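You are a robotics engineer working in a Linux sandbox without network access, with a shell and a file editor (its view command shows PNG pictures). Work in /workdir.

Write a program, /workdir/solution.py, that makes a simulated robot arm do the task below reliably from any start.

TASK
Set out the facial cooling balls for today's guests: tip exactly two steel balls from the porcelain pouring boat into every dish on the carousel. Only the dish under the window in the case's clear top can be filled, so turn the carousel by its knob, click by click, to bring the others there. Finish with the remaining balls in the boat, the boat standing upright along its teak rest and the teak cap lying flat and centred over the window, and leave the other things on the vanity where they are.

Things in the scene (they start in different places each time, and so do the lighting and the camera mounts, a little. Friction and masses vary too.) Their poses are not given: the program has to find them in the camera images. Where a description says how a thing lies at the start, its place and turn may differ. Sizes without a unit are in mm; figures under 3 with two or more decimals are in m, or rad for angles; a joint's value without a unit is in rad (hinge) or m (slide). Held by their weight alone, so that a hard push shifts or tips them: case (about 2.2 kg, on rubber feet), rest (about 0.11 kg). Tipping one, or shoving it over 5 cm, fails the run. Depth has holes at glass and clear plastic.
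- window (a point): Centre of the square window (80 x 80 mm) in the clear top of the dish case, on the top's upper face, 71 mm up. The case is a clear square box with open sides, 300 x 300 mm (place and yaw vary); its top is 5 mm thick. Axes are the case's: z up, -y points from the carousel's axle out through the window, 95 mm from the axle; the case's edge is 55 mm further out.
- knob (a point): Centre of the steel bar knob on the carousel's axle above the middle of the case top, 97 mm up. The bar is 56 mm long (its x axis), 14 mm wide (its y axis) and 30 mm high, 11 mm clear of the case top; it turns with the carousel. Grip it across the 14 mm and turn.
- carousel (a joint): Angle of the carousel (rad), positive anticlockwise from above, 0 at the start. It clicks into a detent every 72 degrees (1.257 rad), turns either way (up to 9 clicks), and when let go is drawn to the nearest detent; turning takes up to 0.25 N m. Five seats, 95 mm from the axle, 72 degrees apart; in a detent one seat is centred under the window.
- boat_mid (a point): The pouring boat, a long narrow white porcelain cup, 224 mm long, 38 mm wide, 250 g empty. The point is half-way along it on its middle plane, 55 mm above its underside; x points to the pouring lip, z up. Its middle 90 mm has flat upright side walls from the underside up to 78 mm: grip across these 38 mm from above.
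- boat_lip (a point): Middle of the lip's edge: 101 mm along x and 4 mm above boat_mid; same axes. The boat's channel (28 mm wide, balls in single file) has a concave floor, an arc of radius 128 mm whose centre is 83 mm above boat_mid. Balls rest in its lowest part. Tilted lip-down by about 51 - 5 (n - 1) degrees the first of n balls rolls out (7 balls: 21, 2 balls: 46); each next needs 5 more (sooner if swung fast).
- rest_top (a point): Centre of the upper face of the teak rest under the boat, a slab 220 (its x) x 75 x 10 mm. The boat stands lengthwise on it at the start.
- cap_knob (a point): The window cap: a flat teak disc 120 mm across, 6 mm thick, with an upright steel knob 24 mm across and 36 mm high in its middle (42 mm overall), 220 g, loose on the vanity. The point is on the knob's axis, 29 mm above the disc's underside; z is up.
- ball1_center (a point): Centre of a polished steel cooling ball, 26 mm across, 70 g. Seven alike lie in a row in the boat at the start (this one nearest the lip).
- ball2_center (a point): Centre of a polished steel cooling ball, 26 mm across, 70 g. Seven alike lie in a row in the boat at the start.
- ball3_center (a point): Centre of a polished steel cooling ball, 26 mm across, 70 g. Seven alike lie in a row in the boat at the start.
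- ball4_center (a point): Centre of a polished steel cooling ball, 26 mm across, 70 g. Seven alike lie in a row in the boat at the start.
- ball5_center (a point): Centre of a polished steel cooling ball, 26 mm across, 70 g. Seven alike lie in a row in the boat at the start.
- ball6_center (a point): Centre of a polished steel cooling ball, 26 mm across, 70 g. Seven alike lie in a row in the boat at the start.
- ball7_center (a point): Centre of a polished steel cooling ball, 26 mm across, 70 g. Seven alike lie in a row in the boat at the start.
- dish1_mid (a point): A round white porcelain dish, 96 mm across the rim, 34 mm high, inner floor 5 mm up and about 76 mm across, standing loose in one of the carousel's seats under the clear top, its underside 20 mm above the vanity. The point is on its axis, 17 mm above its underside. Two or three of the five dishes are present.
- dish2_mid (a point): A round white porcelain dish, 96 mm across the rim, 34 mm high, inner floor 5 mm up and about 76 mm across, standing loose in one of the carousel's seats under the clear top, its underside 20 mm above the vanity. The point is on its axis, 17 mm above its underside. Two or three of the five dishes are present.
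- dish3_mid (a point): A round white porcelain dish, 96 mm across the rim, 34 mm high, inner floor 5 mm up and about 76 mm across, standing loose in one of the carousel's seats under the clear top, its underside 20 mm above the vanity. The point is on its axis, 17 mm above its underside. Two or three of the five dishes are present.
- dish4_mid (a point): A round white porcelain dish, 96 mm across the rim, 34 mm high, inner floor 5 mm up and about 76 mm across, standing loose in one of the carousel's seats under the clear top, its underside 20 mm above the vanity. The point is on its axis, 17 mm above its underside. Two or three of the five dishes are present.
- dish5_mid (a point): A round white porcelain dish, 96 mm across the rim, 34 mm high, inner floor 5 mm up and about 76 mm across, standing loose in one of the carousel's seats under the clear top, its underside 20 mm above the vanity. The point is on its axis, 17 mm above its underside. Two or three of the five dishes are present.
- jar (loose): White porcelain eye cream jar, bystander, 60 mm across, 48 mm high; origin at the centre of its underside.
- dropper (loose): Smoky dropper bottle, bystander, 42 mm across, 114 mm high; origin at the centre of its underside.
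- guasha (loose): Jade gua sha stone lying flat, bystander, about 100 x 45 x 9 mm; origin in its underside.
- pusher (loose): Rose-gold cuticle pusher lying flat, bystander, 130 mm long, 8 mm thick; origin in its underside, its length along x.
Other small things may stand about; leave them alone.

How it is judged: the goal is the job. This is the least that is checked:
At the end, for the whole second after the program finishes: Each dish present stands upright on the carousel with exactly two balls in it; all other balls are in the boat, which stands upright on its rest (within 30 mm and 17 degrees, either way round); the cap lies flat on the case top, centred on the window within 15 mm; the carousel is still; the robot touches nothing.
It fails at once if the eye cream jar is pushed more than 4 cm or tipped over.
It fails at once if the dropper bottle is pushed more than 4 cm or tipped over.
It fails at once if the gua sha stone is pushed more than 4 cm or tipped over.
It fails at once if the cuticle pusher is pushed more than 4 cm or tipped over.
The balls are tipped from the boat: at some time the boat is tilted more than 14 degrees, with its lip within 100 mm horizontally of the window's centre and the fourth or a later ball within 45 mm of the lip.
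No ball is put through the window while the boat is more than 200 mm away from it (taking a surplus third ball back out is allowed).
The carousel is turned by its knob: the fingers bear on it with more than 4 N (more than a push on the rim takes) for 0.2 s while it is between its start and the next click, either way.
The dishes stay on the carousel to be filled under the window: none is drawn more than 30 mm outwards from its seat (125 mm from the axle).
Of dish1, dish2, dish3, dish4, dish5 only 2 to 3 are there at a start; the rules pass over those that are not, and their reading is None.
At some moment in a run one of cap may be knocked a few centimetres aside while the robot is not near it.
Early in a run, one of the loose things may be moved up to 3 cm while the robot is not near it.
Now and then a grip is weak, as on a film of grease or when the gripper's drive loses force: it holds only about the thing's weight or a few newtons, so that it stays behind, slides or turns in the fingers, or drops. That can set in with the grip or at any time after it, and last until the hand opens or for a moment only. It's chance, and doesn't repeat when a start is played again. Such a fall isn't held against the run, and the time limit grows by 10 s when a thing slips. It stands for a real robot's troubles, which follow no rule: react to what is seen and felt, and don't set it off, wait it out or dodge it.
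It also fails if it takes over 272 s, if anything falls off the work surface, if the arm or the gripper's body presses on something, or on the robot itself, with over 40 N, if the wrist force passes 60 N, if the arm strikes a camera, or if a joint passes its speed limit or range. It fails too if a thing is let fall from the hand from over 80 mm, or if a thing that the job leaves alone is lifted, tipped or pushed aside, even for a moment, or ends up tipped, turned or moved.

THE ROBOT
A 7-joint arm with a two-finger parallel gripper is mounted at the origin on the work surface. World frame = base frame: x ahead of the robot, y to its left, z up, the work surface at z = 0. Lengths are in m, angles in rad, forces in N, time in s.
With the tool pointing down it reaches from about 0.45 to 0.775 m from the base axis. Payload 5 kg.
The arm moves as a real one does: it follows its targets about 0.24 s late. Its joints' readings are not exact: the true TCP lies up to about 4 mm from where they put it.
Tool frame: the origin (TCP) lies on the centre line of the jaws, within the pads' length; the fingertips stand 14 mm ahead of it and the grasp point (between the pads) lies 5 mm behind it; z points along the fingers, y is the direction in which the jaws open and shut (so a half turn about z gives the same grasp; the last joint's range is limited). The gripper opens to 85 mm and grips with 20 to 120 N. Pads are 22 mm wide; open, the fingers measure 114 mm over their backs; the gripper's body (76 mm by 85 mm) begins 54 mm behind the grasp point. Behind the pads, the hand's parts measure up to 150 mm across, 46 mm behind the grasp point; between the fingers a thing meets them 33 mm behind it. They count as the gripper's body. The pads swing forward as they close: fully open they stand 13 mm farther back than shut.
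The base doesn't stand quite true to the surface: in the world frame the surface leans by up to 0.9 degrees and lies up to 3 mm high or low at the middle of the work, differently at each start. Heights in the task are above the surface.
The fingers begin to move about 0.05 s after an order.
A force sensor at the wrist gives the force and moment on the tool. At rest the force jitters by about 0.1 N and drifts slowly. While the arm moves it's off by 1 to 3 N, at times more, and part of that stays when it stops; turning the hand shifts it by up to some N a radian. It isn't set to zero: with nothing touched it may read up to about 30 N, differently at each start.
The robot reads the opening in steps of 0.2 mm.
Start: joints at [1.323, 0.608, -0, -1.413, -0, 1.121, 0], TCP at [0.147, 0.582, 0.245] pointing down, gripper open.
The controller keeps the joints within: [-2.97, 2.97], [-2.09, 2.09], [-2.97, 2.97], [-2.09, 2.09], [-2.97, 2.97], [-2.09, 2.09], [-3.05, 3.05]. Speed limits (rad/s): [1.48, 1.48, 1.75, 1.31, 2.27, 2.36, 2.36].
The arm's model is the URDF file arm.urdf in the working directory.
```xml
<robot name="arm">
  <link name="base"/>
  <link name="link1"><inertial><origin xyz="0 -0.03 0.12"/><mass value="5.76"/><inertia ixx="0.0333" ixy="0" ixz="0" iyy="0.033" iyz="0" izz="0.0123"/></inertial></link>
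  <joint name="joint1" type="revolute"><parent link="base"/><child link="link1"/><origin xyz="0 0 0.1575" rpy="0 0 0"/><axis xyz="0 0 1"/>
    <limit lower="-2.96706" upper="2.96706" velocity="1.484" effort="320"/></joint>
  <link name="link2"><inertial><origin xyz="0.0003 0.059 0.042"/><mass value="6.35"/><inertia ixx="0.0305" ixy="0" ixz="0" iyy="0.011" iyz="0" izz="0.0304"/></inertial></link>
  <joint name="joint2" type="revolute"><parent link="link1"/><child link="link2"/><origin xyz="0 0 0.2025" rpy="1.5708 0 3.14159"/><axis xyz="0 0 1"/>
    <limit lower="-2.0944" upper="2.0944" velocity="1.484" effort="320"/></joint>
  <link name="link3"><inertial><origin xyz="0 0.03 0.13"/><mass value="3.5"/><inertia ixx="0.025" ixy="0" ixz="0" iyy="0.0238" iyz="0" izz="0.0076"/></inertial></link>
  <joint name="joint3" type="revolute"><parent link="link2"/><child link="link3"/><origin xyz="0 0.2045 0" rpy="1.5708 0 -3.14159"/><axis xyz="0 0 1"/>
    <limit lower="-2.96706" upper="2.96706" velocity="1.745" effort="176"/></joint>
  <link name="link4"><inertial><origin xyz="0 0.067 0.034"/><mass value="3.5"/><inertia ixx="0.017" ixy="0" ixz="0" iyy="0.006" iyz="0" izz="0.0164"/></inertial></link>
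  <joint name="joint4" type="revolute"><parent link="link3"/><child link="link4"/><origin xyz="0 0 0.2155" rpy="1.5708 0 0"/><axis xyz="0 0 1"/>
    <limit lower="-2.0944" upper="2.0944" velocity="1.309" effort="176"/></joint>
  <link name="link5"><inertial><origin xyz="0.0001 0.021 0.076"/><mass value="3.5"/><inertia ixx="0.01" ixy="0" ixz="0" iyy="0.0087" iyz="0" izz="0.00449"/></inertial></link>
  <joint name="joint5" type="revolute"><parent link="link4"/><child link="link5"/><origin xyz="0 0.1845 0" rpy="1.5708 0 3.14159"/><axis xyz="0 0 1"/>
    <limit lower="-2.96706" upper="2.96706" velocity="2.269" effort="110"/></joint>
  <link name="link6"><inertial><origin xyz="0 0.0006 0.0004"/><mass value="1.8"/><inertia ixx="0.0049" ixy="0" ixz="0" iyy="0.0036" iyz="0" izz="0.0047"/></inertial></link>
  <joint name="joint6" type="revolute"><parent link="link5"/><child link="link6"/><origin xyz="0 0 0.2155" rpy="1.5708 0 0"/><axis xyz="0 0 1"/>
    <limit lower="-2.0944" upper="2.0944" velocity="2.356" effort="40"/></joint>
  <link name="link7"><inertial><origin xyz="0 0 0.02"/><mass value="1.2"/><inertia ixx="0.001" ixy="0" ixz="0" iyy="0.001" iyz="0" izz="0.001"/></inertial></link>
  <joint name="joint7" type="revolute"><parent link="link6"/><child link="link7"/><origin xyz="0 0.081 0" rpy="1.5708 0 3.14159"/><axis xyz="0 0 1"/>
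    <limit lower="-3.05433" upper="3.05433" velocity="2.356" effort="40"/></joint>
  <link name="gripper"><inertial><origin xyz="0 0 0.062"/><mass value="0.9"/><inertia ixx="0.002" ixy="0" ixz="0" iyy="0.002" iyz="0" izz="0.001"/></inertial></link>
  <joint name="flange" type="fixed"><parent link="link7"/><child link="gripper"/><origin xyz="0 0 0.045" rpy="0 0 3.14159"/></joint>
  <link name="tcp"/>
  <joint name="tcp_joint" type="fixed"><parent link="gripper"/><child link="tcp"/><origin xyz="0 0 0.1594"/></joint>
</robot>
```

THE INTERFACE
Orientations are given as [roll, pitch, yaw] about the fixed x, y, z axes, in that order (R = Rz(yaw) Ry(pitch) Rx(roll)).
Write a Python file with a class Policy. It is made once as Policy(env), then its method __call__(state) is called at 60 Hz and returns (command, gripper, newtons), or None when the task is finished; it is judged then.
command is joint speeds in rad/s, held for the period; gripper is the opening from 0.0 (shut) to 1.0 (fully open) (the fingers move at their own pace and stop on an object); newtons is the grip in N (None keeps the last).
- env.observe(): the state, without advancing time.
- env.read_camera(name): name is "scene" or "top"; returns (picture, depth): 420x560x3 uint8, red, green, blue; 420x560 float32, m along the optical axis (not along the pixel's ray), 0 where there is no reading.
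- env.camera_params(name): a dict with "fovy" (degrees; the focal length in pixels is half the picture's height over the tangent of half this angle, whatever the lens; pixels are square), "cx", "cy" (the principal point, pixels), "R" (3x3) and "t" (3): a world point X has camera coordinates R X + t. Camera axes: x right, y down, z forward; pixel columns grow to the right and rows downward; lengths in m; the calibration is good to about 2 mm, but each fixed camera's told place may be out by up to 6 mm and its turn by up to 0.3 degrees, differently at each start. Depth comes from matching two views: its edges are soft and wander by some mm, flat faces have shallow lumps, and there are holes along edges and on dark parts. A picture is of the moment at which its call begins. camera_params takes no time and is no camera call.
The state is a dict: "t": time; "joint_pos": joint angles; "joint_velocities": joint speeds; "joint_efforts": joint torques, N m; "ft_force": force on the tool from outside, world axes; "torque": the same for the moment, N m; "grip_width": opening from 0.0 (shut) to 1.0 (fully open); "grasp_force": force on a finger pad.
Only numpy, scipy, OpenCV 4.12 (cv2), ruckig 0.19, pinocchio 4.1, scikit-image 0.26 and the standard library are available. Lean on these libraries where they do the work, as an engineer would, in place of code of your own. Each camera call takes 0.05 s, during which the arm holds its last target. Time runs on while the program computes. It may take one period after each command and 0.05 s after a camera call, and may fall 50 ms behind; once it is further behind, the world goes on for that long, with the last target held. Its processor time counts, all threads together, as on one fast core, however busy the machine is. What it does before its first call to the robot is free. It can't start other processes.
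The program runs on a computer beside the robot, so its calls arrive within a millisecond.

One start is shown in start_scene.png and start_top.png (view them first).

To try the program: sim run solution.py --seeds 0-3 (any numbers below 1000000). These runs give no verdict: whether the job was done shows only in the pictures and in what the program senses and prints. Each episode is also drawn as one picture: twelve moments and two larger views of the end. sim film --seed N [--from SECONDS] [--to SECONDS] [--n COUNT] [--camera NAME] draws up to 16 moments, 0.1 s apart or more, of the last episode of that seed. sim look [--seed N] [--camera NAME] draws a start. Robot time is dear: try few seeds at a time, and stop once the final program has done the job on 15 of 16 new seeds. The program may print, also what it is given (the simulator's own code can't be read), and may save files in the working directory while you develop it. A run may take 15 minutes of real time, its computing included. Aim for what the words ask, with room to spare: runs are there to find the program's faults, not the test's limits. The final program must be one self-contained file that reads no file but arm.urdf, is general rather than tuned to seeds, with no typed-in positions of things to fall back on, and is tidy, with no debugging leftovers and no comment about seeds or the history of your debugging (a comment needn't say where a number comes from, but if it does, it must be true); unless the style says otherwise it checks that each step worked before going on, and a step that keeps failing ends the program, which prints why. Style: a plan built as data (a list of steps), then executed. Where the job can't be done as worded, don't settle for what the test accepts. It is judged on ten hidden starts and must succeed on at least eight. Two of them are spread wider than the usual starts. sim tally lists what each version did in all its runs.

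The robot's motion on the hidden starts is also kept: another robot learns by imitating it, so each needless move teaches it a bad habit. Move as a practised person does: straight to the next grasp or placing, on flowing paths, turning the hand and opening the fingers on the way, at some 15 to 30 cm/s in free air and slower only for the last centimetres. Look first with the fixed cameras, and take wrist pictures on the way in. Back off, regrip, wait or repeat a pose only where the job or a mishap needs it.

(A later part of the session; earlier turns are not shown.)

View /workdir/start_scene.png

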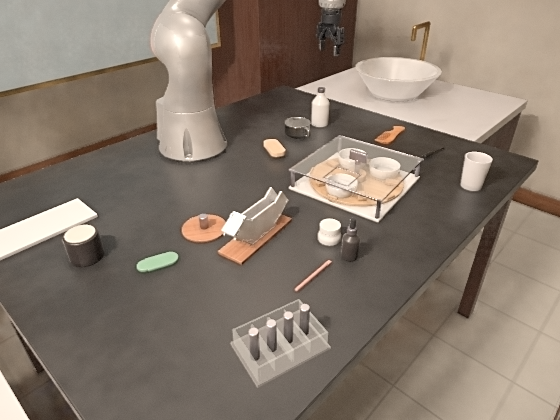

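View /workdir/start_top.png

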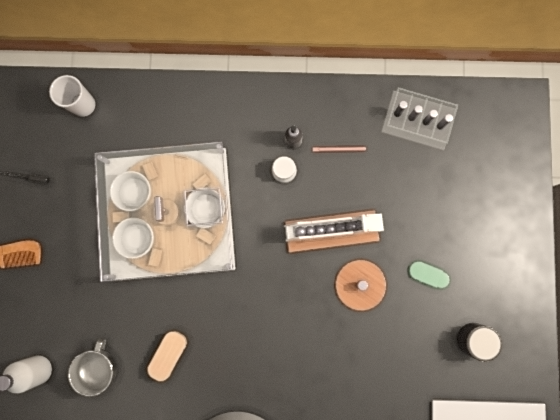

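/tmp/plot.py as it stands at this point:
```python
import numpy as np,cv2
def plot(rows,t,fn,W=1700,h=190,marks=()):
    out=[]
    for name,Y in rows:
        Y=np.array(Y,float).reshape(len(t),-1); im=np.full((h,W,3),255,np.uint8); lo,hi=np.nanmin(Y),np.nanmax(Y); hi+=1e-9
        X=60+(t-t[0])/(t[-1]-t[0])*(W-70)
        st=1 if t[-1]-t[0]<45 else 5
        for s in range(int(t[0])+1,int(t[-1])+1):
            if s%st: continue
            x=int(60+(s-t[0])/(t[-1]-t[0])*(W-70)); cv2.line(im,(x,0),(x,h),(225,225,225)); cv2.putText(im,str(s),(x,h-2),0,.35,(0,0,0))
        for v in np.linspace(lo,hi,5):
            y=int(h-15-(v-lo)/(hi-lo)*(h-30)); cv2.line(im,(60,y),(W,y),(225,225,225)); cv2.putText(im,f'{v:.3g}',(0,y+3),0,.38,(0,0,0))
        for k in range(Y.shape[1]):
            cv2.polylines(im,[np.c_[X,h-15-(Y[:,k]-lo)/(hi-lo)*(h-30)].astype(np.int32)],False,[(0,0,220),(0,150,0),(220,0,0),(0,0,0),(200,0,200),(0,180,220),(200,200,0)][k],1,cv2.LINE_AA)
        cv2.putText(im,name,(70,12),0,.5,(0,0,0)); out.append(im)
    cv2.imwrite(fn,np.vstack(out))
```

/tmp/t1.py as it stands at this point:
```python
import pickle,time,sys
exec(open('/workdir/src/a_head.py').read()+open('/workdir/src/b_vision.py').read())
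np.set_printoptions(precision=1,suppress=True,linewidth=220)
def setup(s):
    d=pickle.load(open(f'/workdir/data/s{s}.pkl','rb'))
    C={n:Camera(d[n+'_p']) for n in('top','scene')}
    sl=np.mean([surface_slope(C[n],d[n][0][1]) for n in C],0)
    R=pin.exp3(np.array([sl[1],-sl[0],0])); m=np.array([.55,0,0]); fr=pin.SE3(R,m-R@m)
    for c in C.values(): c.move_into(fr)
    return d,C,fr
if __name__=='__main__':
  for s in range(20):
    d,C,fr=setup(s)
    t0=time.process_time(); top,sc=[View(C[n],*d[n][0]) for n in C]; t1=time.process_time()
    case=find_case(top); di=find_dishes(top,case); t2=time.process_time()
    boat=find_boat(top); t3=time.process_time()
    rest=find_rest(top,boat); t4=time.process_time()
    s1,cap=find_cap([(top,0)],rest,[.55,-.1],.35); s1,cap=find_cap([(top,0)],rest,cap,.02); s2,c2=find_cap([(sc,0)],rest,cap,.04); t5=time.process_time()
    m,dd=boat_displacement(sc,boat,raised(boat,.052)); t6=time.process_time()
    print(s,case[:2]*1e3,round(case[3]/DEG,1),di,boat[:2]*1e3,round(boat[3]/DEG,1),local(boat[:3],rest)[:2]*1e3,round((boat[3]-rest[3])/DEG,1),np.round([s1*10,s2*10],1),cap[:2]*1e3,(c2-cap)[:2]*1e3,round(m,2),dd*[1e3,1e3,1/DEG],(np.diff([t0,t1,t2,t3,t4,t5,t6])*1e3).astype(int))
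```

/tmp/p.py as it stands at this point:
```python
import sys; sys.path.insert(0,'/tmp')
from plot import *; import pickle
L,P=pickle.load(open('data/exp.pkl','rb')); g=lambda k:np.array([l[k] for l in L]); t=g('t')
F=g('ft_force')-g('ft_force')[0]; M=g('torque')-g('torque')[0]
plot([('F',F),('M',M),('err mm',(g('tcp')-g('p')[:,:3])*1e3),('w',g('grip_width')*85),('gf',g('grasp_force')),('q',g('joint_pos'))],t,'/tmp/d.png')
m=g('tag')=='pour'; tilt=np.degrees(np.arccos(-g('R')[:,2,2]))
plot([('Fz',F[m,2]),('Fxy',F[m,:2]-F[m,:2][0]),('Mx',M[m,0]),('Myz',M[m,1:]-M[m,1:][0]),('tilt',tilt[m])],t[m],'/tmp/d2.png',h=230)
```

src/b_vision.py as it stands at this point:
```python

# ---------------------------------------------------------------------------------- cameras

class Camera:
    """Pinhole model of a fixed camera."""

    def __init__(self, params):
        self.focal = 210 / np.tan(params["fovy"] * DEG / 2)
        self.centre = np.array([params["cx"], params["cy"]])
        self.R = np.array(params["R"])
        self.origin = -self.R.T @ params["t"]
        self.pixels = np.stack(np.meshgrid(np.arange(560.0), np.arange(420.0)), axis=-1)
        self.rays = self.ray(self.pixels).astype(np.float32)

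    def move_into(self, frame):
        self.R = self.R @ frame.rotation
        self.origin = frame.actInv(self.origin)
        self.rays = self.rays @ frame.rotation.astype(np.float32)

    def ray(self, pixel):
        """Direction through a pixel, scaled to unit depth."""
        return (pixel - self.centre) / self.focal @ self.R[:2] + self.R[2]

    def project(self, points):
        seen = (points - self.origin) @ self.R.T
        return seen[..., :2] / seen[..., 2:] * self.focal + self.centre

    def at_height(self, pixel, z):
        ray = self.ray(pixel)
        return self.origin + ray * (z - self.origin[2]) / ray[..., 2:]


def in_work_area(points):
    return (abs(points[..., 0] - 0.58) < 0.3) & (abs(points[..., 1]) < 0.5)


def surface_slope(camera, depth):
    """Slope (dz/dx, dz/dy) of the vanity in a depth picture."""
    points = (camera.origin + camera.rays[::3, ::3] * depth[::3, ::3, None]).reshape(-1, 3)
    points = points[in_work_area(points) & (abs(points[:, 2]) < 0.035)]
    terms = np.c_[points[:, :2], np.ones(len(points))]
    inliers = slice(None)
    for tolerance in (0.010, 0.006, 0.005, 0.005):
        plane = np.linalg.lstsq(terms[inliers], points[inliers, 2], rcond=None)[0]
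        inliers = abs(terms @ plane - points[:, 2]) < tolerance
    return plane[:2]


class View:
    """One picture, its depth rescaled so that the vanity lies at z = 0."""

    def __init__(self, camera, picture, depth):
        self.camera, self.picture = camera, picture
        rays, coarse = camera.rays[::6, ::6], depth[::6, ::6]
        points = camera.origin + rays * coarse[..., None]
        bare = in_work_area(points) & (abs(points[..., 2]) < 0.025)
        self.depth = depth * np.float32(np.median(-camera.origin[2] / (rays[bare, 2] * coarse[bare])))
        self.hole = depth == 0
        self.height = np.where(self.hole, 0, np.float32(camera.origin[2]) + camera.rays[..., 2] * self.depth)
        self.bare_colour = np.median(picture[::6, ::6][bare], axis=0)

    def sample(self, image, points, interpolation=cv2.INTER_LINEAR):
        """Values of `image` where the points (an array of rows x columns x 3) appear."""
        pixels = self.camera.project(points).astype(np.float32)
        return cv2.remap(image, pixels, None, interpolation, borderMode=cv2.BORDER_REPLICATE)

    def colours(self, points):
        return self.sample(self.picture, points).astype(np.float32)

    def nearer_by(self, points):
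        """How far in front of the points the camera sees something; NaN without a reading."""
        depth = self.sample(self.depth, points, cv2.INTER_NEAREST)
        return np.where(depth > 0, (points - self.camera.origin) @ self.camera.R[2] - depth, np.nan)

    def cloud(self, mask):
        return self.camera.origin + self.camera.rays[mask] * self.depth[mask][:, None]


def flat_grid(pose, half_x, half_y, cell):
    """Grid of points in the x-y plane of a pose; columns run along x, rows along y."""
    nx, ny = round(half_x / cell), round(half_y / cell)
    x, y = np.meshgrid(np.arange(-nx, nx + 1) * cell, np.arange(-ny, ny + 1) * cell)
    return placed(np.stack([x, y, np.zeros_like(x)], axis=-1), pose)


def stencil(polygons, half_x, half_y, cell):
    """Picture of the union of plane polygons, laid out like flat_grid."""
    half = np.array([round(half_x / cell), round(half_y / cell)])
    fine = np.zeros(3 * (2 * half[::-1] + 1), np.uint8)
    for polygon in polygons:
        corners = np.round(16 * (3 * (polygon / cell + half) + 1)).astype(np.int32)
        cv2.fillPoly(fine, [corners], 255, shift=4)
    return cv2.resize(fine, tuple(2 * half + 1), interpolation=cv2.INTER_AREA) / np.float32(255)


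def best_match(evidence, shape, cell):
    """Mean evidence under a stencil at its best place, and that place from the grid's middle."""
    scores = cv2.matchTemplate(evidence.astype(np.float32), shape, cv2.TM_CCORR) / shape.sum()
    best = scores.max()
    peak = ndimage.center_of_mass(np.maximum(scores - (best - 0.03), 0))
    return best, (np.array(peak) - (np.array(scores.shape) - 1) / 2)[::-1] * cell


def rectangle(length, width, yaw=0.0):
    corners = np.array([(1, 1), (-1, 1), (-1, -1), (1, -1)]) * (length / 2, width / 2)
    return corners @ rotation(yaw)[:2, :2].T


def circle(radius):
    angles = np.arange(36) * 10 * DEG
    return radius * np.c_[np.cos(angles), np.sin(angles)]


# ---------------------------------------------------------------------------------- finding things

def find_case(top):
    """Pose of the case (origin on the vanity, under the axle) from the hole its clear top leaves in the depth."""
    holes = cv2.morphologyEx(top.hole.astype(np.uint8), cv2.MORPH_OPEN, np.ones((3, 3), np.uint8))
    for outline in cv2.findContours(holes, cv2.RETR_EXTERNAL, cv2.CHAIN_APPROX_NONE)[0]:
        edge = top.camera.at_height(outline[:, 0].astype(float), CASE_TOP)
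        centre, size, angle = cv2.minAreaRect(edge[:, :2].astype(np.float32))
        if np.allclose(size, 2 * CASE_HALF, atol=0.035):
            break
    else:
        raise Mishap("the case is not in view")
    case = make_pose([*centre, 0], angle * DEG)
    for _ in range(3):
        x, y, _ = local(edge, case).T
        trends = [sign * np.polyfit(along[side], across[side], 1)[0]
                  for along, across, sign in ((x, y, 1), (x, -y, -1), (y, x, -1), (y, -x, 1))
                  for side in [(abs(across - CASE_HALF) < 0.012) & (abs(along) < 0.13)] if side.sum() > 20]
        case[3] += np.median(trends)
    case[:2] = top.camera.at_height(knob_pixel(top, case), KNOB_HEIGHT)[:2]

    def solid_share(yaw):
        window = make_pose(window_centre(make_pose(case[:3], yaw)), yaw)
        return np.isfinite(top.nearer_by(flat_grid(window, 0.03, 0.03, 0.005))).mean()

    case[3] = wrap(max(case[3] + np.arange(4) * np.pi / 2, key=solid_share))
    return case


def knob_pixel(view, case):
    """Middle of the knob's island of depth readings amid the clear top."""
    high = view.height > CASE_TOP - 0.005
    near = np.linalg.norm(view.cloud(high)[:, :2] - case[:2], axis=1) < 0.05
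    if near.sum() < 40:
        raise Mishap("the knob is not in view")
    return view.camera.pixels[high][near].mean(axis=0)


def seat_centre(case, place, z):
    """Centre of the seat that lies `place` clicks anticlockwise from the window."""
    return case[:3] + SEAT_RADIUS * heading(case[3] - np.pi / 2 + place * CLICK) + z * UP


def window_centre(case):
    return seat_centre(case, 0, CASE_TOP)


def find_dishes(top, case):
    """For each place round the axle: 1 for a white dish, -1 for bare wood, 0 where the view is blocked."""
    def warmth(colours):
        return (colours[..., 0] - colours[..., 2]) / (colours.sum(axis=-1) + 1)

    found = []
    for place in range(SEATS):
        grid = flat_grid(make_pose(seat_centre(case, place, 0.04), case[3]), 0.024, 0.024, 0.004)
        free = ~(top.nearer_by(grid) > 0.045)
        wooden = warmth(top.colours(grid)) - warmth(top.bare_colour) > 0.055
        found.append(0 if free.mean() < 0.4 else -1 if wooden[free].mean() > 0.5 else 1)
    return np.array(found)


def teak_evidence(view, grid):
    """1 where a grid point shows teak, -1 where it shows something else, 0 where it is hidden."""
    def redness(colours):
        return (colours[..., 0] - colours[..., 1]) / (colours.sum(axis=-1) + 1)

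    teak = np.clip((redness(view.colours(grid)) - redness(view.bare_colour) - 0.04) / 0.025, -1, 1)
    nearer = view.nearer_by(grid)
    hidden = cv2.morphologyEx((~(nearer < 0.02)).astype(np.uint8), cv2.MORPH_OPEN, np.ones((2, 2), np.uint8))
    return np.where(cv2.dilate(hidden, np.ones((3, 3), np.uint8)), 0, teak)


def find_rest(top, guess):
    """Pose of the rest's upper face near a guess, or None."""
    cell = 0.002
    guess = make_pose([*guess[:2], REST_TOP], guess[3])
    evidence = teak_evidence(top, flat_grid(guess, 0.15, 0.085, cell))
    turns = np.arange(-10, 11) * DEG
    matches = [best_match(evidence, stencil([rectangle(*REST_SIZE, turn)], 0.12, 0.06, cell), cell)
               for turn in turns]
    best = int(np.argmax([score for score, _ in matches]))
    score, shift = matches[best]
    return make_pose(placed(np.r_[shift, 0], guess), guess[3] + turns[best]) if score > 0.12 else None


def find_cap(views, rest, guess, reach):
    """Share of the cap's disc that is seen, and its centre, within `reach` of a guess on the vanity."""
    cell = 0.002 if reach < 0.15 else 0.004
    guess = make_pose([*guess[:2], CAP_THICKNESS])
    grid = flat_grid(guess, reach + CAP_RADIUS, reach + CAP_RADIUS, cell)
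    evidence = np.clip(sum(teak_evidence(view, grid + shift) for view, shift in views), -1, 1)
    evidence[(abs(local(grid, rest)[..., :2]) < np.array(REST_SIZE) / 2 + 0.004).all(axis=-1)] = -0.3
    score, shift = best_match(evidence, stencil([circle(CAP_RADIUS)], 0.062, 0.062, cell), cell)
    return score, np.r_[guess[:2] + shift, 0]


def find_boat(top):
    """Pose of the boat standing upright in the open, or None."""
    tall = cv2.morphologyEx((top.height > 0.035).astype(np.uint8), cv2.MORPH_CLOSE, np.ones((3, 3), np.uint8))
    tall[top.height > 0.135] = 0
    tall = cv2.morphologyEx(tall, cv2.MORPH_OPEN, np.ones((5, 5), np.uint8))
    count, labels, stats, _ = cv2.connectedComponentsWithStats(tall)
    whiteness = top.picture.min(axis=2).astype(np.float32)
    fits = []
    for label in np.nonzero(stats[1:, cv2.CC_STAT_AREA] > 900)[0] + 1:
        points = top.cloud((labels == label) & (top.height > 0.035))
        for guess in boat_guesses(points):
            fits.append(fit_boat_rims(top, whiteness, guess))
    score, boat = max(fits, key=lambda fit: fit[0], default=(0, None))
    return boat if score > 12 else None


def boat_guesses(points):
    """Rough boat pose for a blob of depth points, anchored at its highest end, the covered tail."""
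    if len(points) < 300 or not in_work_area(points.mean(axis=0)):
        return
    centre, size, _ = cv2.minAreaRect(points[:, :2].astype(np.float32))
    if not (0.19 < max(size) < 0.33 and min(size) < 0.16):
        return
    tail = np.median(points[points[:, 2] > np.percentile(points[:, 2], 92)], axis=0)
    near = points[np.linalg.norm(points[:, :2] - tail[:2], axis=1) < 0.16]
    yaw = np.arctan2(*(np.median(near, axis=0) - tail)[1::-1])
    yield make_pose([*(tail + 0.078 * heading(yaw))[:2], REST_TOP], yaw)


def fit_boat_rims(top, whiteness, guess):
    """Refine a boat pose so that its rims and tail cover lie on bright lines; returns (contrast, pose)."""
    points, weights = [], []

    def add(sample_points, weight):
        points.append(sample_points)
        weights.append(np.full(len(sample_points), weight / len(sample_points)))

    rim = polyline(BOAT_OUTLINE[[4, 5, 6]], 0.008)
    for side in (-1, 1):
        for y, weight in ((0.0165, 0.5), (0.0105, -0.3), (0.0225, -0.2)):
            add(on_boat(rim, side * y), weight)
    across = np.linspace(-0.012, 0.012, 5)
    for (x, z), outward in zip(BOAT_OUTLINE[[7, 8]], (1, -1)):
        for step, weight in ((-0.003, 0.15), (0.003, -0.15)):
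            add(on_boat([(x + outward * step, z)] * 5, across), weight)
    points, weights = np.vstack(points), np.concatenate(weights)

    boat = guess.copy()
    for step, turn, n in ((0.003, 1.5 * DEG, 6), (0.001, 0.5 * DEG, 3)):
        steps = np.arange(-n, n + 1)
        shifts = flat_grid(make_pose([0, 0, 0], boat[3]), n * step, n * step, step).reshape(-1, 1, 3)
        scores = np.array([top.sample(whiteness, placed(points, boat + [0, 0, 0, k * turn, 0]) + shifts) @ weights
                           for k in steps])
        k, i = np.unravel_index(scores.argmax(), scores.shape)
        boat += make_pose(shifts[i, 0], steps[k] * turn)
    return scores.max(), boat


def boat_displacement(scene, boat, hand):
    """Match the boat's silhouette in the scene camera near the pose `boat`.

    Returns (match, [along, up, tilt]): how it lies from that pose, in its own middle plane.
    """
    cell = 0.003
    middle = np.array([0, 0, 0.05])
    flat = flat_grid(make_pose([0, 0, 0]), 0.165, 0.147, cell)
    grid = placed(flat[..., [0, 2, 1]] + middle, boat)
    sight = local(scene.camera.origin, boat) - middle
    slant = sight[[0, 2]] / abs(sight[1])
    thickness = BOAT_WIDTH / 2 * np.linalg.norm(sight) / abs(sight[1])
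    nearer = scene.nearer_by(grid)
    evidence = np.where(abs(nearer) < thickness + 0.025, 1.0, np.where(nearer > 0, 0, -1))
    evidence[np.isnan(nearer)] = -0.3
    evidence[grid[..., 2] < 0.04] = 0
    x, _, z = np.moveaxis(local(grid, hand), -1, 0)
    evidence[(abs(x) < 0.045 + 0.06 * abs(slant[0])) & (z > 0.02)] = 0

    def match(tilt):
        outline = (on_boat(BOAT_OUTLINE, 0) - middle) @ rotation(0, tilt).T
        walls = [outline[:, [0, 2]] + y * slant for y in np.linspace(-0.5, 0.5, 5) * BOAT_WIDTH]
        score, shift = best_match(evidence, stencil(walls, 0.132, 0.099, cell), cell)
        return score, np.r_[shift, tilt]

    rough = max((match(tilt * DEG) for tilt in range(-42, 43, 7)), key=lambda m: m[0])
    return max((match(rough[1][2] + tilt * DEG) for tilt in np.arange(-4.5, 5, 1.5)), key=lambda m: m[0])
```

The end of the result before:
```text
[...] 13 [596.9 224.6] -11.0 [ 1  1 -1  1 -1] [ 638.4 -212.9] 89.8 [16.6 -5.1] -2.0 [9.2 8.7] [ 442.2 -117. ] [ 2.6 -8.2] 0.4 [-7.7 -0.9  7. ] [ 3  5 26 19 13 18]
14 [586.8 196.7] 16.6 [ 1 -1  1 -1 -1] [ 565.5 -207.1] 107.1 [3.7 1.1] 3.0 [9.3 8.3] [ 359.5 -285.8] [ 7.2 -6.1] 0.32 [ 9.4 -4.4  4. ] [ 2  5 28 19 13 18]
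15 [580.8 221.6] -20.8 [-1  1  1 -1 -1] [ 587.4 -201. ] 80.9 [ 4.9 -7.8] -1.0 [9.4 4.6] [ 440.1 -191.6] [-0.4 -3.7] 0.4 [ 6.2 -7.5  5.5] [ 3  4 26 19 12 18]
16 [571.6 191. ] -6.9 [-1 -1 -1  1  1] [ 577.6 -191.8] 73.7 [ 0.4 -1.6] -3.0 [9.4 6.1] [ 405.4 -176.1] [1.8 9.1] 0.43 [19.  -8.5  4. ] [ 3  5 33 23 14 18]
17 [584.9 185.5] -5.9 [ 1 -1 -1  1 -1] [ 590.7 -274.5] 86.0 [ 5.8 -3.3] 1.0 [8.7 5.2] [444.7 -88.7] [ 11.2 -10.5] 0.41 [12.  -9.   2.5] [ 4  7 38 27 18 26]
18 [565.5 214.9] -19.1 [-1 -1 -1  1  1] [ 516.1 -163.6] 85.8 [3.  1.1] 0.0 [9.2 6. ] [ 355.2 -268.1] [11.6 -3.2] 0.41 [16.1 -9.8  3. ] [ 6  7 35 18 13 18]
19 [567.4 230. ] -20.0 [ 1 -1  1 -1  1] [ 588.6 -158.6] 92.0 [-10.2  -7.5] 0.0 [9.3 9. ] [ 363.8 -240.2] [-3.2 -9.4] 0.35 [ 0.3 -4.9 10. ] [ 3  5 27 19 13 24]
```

```bash
cd /workdir; cat > /tmp/t2.py <<'E'
exec(open('/tmp/t1.py').read().split("if __name__")[0])
tiles=[]
for s in range(20):
    d,C,fr=setup(s); top,sc=[View(C[n],*d[n][0]) for n in C]
    boat=find_boat(top); rest=find_rest(top,boat)
    c=top.camera.project(boat[:3]+[0,0,.04]).astype(int); K=4
    im=cv2.resize(top.picture[c[1]-32:c[1]+32,c[0]-60:c[0]+60,::-1],None,fx=K,fy=K,interpolation=cv2.INTER_CUBIC)
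    def draw(P,col): cv2.polylines(im,[(((top.camera.project(P)-(c-[60,32])+.5)*K-.5)*16).astype(np.int32)],False,col,1,cv2.LINE_AA,4)
    for y in(-.0165,.0165): draw(placed(on_boat(BOAT_OUTLINE[3:9],y),boat),(0,0,255))
    for k in (7,8): draw(placed(on_boat(BOAT_OUTLINE[[k,k]],[-.02,.02]),boat),(0,0,255))
    r=rectangle(*REST_SIZE); draw(placed(np.c_[r,np.zeros(4)][[0,1,2,3,0]],rest),(255,200,0))
    tiles.append(im)
cv2.imwrite('/tmp/d.png',np.vstack([np.hstack(tiles[i:i+4]) for i in range(0,20,4)]))
E
python /tmp/t2.py
```

View /tmp/d.png

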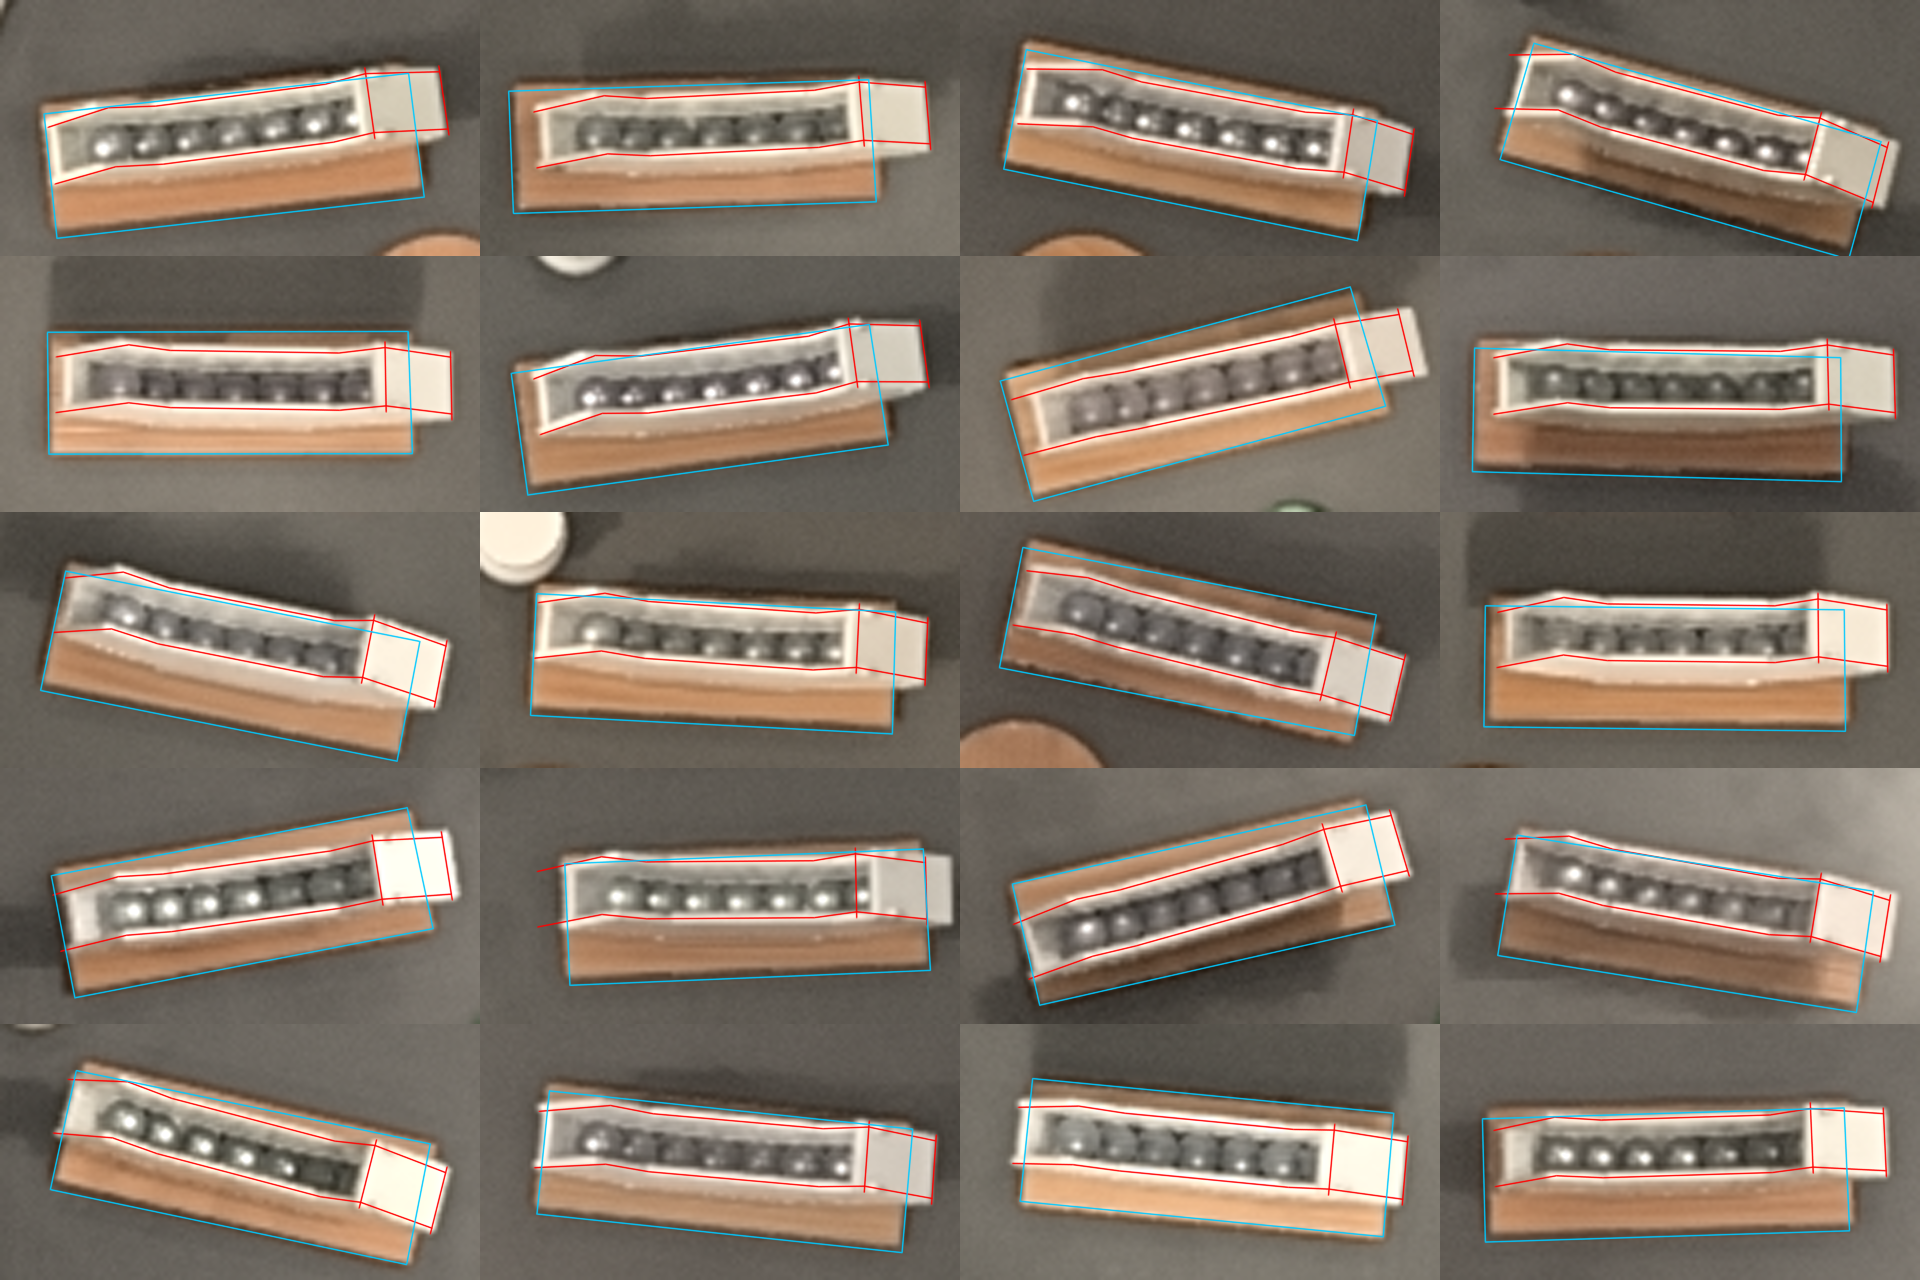

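```bash
cd /workdir/src; python - <<'E'
s=open('b_vision.py').read()
old=s[s.index("    for (x, z), outward in zip"):s.index("    points, weights = np.vstack")]
new='''    for x, z, weight in ((-0.111, 0.071, 0.2), (-0.118, 0.069, -0.2), (-0.066, 0.100, 0.12), (-0.058, 0.100, -0.12),
                         (0.103, 0.057, 0.2), (0.112, 0.057, -0.2)):
        add(on_boat([(x, z)] * 5, across), weight)
'''
s=s.replace(old,new).replace("so that its rims and tail cover lie","so that its rims, lip and tail cover lie")
open('b_vision.py','w').write(s)
E
cat > c_motion.py <<'E'

# ---------------------------------------------------------------------------------- the arm

class Arm:
    """Follows a TCP pose with joint speeds and reads the sensors, all in the surface frame."""

    SPEED_LIMITS = np.array([1.48, 1.48, 1.75, 1.31, 2.27, 2.36, 2.36])
    RANGE = np.array([2.97, 2.09, 2.97, 2.09, 2.97, 2.09, 3.05]) - 0.02
    MOVING = [0, 1, 3, 4, 5, 6]             # joint 3 stays put, which keeps the elbow up
    TOOL_DOWN = np.diag([1.0, -1.0, -1.0])
    LEAD = 0.12                             # s of the drive's lag that the targets anticipate
    FULL_OPENING = 0.085

    def __init__(self):
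        self.model = pin.buildModelFromUrdf("arm.urdf")
        self.data = self.model.createData()
        self.tcp = self.model.getFrameId("tcp")
        self.forces = deque(maxlen=120)
        self.torques = deque(maxlen=120)
        self.opening, self.newtons = self.FULL_OPENING, 20.0

    def start(self, state, surface):
        self.surface = surface
        self.joints = np.array(state["joint_pos"])
        self.drive_target = self.joints.copy()
        self.sense(state)
        tool = self.tool(self.joints)
        x_axis = tool.rotation[:, 0]
        self.pose = make_pose(tool.translation, np.arctan2(x_axis[1], x_axis[0]), -np.arcsin(x_axis[2]))
        self.yaw_zero = self.pose[3] - self.joints[0] + self.joints[6]
        self.start_error = self.solve(self.pose) - self.joints
        self.joints += self.start_error

    def sense(self, state):
        self.state = state
        self.forces.append(self.surface.rotation.T @ state["ft_force"])
        self.torques.append(self.surface.rotation.T @ state["torque"])

    def tool(self, joints):
        pin.framesForwardKinematics(self.model, self.data, joints)
        return self.surface.actInv(self.data.oMf[self.tcp])

    def solve(self, pose):
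        joints = self.joints.copy()
        wanted = self.surface * pin.SE3(rotation(*pose[3:]) @ self.TOOL_DOWN, pose[:3])
        for _ in range(2):
            jacobian = pin.computeFrameJacobian(self.model, self.data, joints, self.tcp,
                                                pin.LOCAL_WORLD_ALIGNED)[:, self.MOVING]
            now = pin.updateFramePlacement(self.model, self.data, self.tcp)
            error = np.r_[wanted.translation - now.translation, pin.log3(wanted.rotation @ now.rotation.T)]
            joints[self.MOVING] += np.linalg.solve(jacobian.T @ jacobian + 1e-5 * np.eye(6), jacobian.T @ error)
        return np.clip(joints, -self.RANGE, self.RANGE)

    def command(self):
        """(joint speeds, opening, grip) that carry out self.pose for one period."""
        joints = self.solve(self.pose)
        self.start_error *= 0.95
        ahead = joints + self.LEAD * (joints - self.joints) / DT - self.start_error
        speeds = (np.clip(ahead, -self.RANGE, self.RANGE) - self.drive_target) / DT
        speeds /= max(1.0, np.max(abs(speeds) / (0.85 * self.SPEED_LIMITS)))
        self.joints = joints
        self.drive_target += speeds * DT
        return speeds, float(np.clip(self.opening / self.FULL_OPENING, 0, 1)), self.newtons

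    def actual(self):
        """The pose the joints report, which trails self.pose."""
        tool = self.tool(np.array(self.state["joint_pos"]))
        x_axis, y_axis = tool.rotation[:, 0], tool.rotation[:, 1]
        yaw = self.pose[3] + wrap(np.arctan2(y_axis[0], -y_axis[1]) - self.pose[3])
        return make_pose(tool.translation, yaw, -np.arcsin(x_axis[2]))

    def force(self, samples=3):
        return np.mean([self.forces[-i] for i in range(1, min(samples, len(self.forces)) + 1)], axis=0)

    @property
    def width(self):
        return self.state["grip_width"] * self.FULL_OPENING

    def recalibrate(self, error):
        """Shift the frame, given that things are felt `error` away from where the cameras put them."""
        self.surface.translation += self.surface.rotation @ error
        self.pose = self.pose - make_pose(error)

    def grasp_yaw(self, point, yaw, period=np.pi, turn=0.0, spare=0.15):
        """The yaw, among those a period apart, nearest the present one that leaves the last joint room to turn."""
        options = self.pose[3] + wrap(yaw - self.pose[3], period) + period * np.arange(-3, 4)
        last_joint = self.yaw_zero + np.arctan2(point[1], point[0]) - options
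        fits = np.maximum(abs(last_joint), abs(last_joint - turn)) < self.RANGE[6] - spare
        return min(options[fits], key=lambda option: abs(option - self.pose[3]))


Pace = namedtuple("Pace", "speed acceleration turn_rate tilt_rate")
FREE = Pace(0.28, 0.7, 1.4, 0.6)
LADEN = Pace(0.22, 0.45, 0.8, 0.55)
TWIST = Pace(0.05, 0.3, 1.0, 0.3)


def rounded(waypoints, radius):
    """Dense poses along the waypoints, each corner replaced by a parabola of up to the given radius."""
    waypoints = np.array(waypoints, float)
    lengths = np.linalg.norm(np.diff(waypoints[:, :3], axis=0), axis=1)
    waypoints = waypoints[np.r_[True, lengths[:-1] > 0.003, True]]
    lengths = np.linalg.norm(np.diff(waypoints[:, :3], axis=0), axis=1) + 1e-9
    u = np.linspace(0, 1, 60)[:, None]
    poses = [waypoints[:1]]
    for i in range(1, len(waypoints) - 1):
        before, corner, after = waypoints[i - 1:i + 2]
        into = corner + (before - corner) * min(radius / lengths[i - 1], 1.0 if i == 1 else 0.5)
        out = corner + (after - corner) * min(radius / lengths[i], 1.0 if i == len(waypoints) - 2 else 0.5)
        poses.append((1 - u) ** 2 * into + 2 * u * (1 - u) * corner + u ** 2 * out)
    return np.vstack(poses + [waypoints[-1:]])


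def timed(poses, pace, start_speed=0.0, end_speed=0.0):
    """One pose per period along a path, as fast as the pace allows, easing in and out."""
    scale = np.array([1, 1, 1, pace.speed / pace.turn_rate, pace.speed / pace.tilt_rate])
    path = polyline(poses * scale, 0.002)
    steps = np.diff(path, axis=0)
    length = np.linalg.norm(steps, axis=1) + 1e-9
    bend = np.linalg.norm(np.diff(steps / length[:, None], axis=0), axis=1) / length[1:]
    bend = ndimage.uniform_filter1d(np.r_[0, bend, 0], 5)
    speed = np.minimum(pace.speed, np.sqrt(1.3 * pace.acceleration / np.maximum(bend, 1e-6)))
    speed[0], speed[-1] = start_speed, end_speed
    for i in range(1, len(speed)):
        speed[i] = min(speed[i], np.sqrt(speed[i - 1] ** 2 + 2 * pace.acceleration * length[i - 1]))
    for i in range(len(speed) - 2, -1, -1):
        speed[i] = min(speed[i], np.sqrt(speed[i + 1] ** 2 + 2 * pace.acceleration * length[i]))
    times = np.r_[0, np.cumsum(2 * length / np.maximum(speed[1:] + speed[:-1], 0.02))]
    ticks = np.linspace(0, times[-1], int(np.ceil(times[-1] / DT)) + 1)
    samples = np.stack([np.interp(ticks, times, column) for column in (path / scale).T], axis=1)
    padded = np.pad(samples, ((4, 4), (0, 0)), mode="reflect", reflect_type="odd")
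    return ndimage.uniform_filter1d(padded, 7, axis=0)[5:-4]


class Obstacles:
    """Heights of the things on the vanity, from the top camera's first look."""

    CELL = 0.005
    CORNER = np.array([0.0, -0.75])

    def __init__(self, top, case):
        self.things = np.zeros((220, 300), np.float32)
        self.centres = np.insert(np.moveaxis(np.indices(self.things.shape), 0, -1) * self.CELL + self.CORNER,
                                 2, 0, axis=-1)
        points = top.cloud((top.height > 0.02) & (top.height < 0.2))
        np.maximum.at(self.things, self.cells(points), points[:, 2] * 1.15)
        self.things[self.inside(case, 0.165, 0.165)] = 0
        self.things[self.inside(case, CASE_HALF, CASE_HALF)] = CASE_TOP

    def cells(self, points):
        index = np.round((points[..., :2] - self.CORNER) / self.CELL).astype(int)
        return tuple(np.moveaxis(np.clip(index, 0, np.array(self.things.shape) - 1), -1, 0))

    def inside(self, pose, half_x, half_y):
        return (abs(local(self.centres, make_pose(pose[:3], pose[3]))[..., :2]) < (half_x, half_y)).all(axis=-1)

    def remove(self, pose, half_x, half_y):
        self.things[self.inside(pose, half_x, half_y) & (self.things != np.float32(CASE_TOP))] = 0

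    def heights(self, margin, boat=None):
        """The map with every thing widened by a margin; the boat is put in where it stands."""
        things = self.things.copy()
        if boat is not None:
            things[self.inside(boat, 0.115, BOAT_WIDTH / 2)] = boat[2] + 0.1
        size = 2 * round(margin / self.CELL) + 1
        return cv2.dilate(things, cv2.getStructuringElement(cv2.MORPH_ELLIPSE, (size, size)))

    def clearance(self, heights, body, poses):
        """Least height of the body's points over the things, in any of the poses."""
        points = np.array([placed(body, pose) for pose in poses])
        below = heights[self.cells(points)]
        return np.min(np.where(below > 0, points[..., 2] - below, np.inf))

E
cd ..; python /tmp/t2.py
```

View /tmp/d.png

```bash
cd /workdir; cat > /tmp/t3.py <<'E'
exec(open('/tmp/t1.py').read().split("if __name__")[0])
sys.path.insert(0,'/tmp'); from plot import plot
L,P=pickle.load(open('data/exp15.pkl','rb')); g=lambda k:np.array([l[k] for l in L]); t=g('t')
d,C,fr=setup(15)
for tt,tag,top,sc in P[:6]:
    l=L[np.argmin(abs(t-tt))]; p=l['p'].copy(); p[:3]=fr.actInv(p[:3]); hand=make_pose(p[:3],p[3]+np.pi,-p[4])
    boat=make_pose(placed(np.array([0,0,-.052]),hand),*hand[3:])
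    v=View(C['scene'],*sc)
    m,dd=boat_displacement(v,boat,hand); print(tag,round(hand[4]/DEG),round(m,2),dd*[1e3,1e3,1/DEG])
    b2=make_pose(placed(np.array([0,0,.015]),boat),boat[3],boat[4]+.2)
    m,dd=boat_displacement(v,b2,hand); print('   wrong',round(m,2),dd*[1e3,1e3,1/DEG])
F=g('ft_force');M=g('torque'); rows=[]
for a in (14.9,17.8,19.7,20.9,23.2):
    m=(t>a)&(t<a+1.5); tt=t[m]-a; mx=M[m,0]; mx=mx-np.polyval(np.polyfit(tt[:18],mx[:18],1),tt)
    rows.append((str(a),np.c_[F[m,2]-F[m,2][:18].mean(),mx*10][:88]))
plot(rows,tt[:88],'/tmp/d2.png',W=1100)
E
python /tmp/t3.py
```

View /tmp/d2.png

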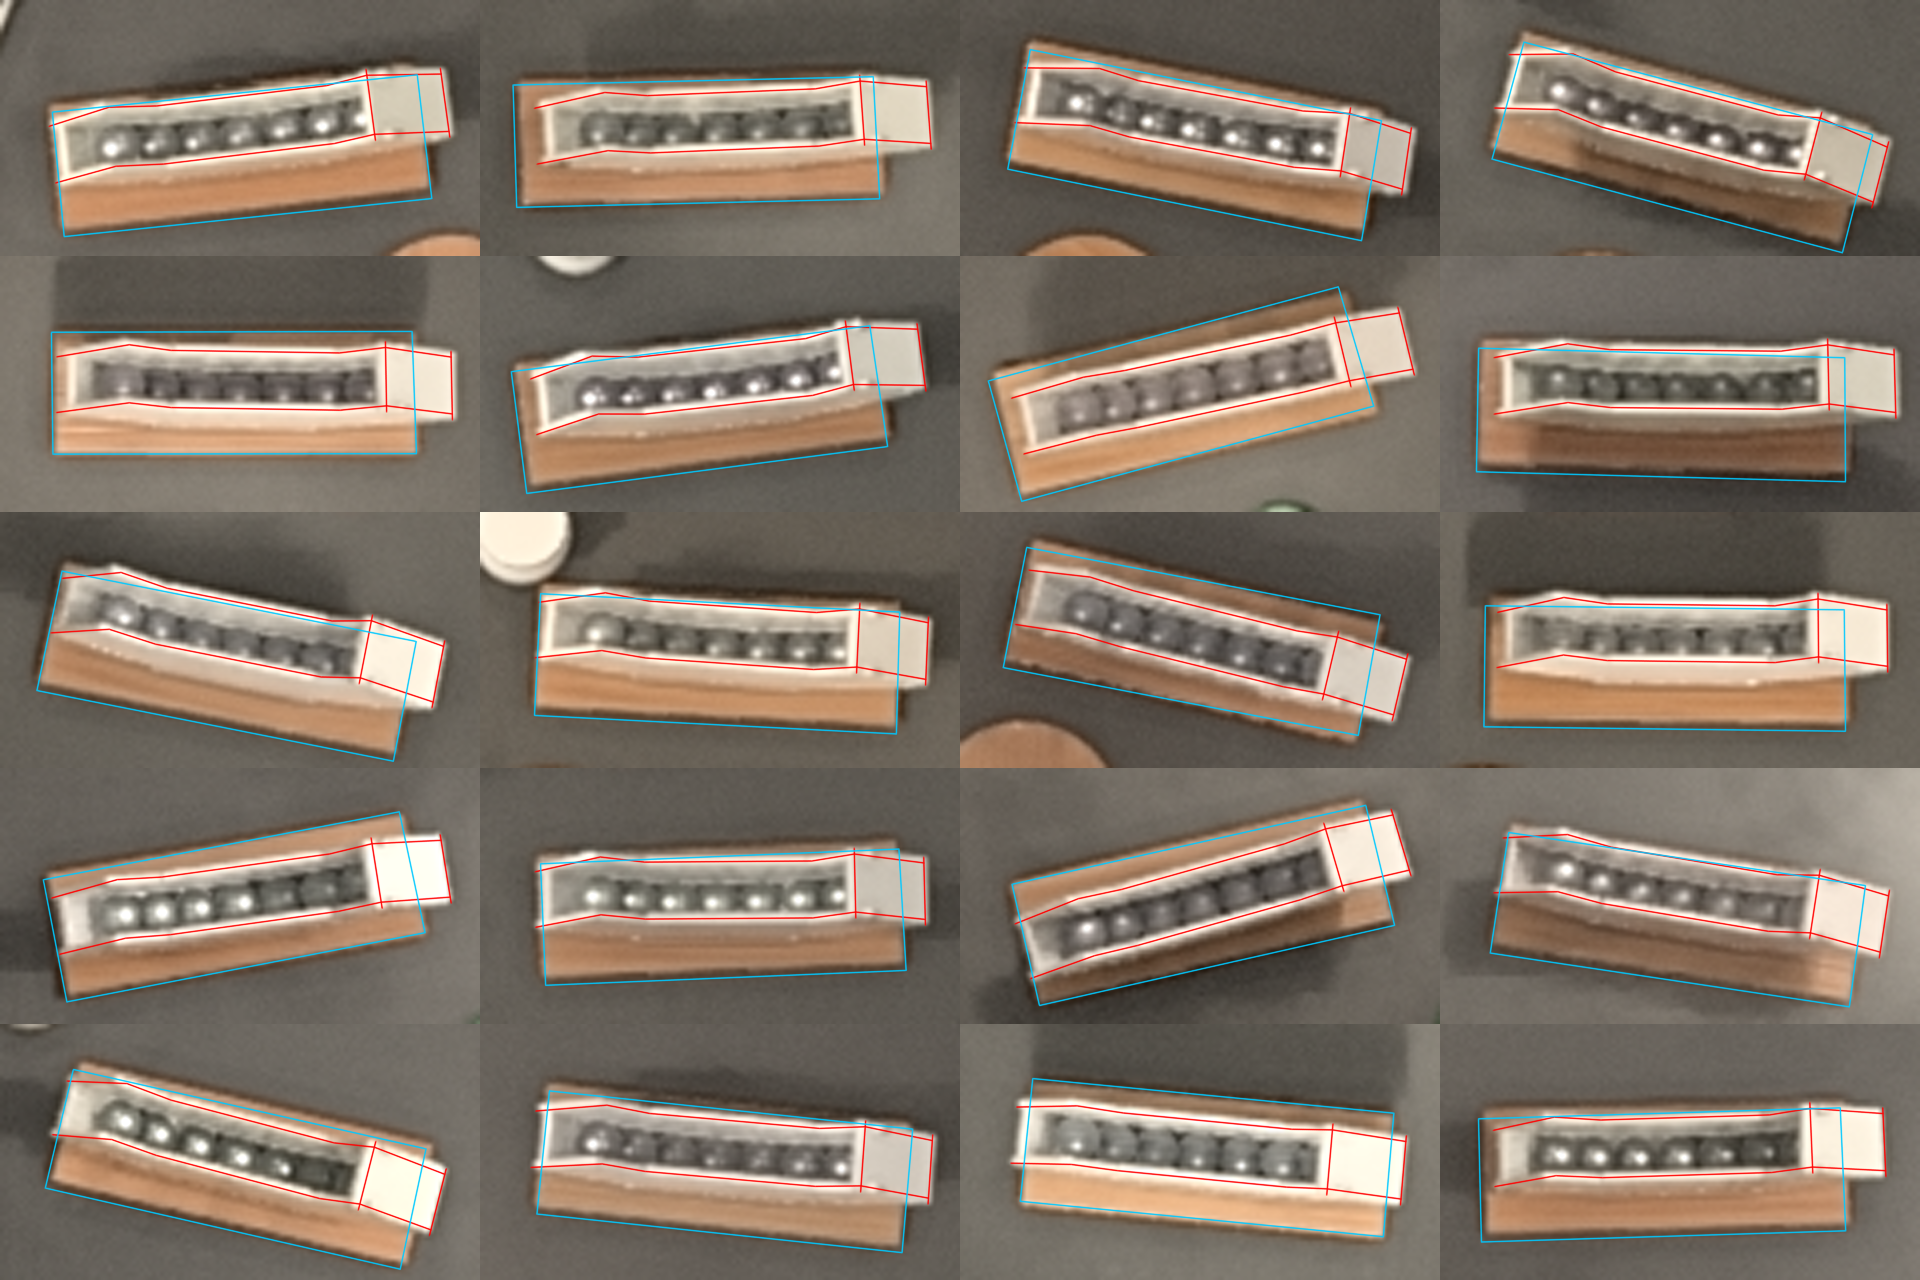

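```text
down 0 0.29 [ 18.2 -14.9   7. ]
   wrong 0.28 [ 14.8 -26.3  -5.5]
close 0 0.32 [ 22.1 -16.8   7. ]
   wrong 0.32 [ 18.3 -26.9  -5.5]
lift 0 0.67 [12.5 -8.2  4.5]
   wrong 0.67 [  7.7 -21.2  -8.5]
carry 12 0.75 [23.7 -8.   0. ]
   wrong 0.75 [ 17.  -18.9 -10. ]
pour 54 0.67 [27.   0.3 -4. ]
   wrong 0.67 [ 22.8  -9.  -14. ]
set 0 0.33 [ 19.4 -16.6   8.5]
   wrong 0.31 [ 15.6 -27.9  -1.5]
```

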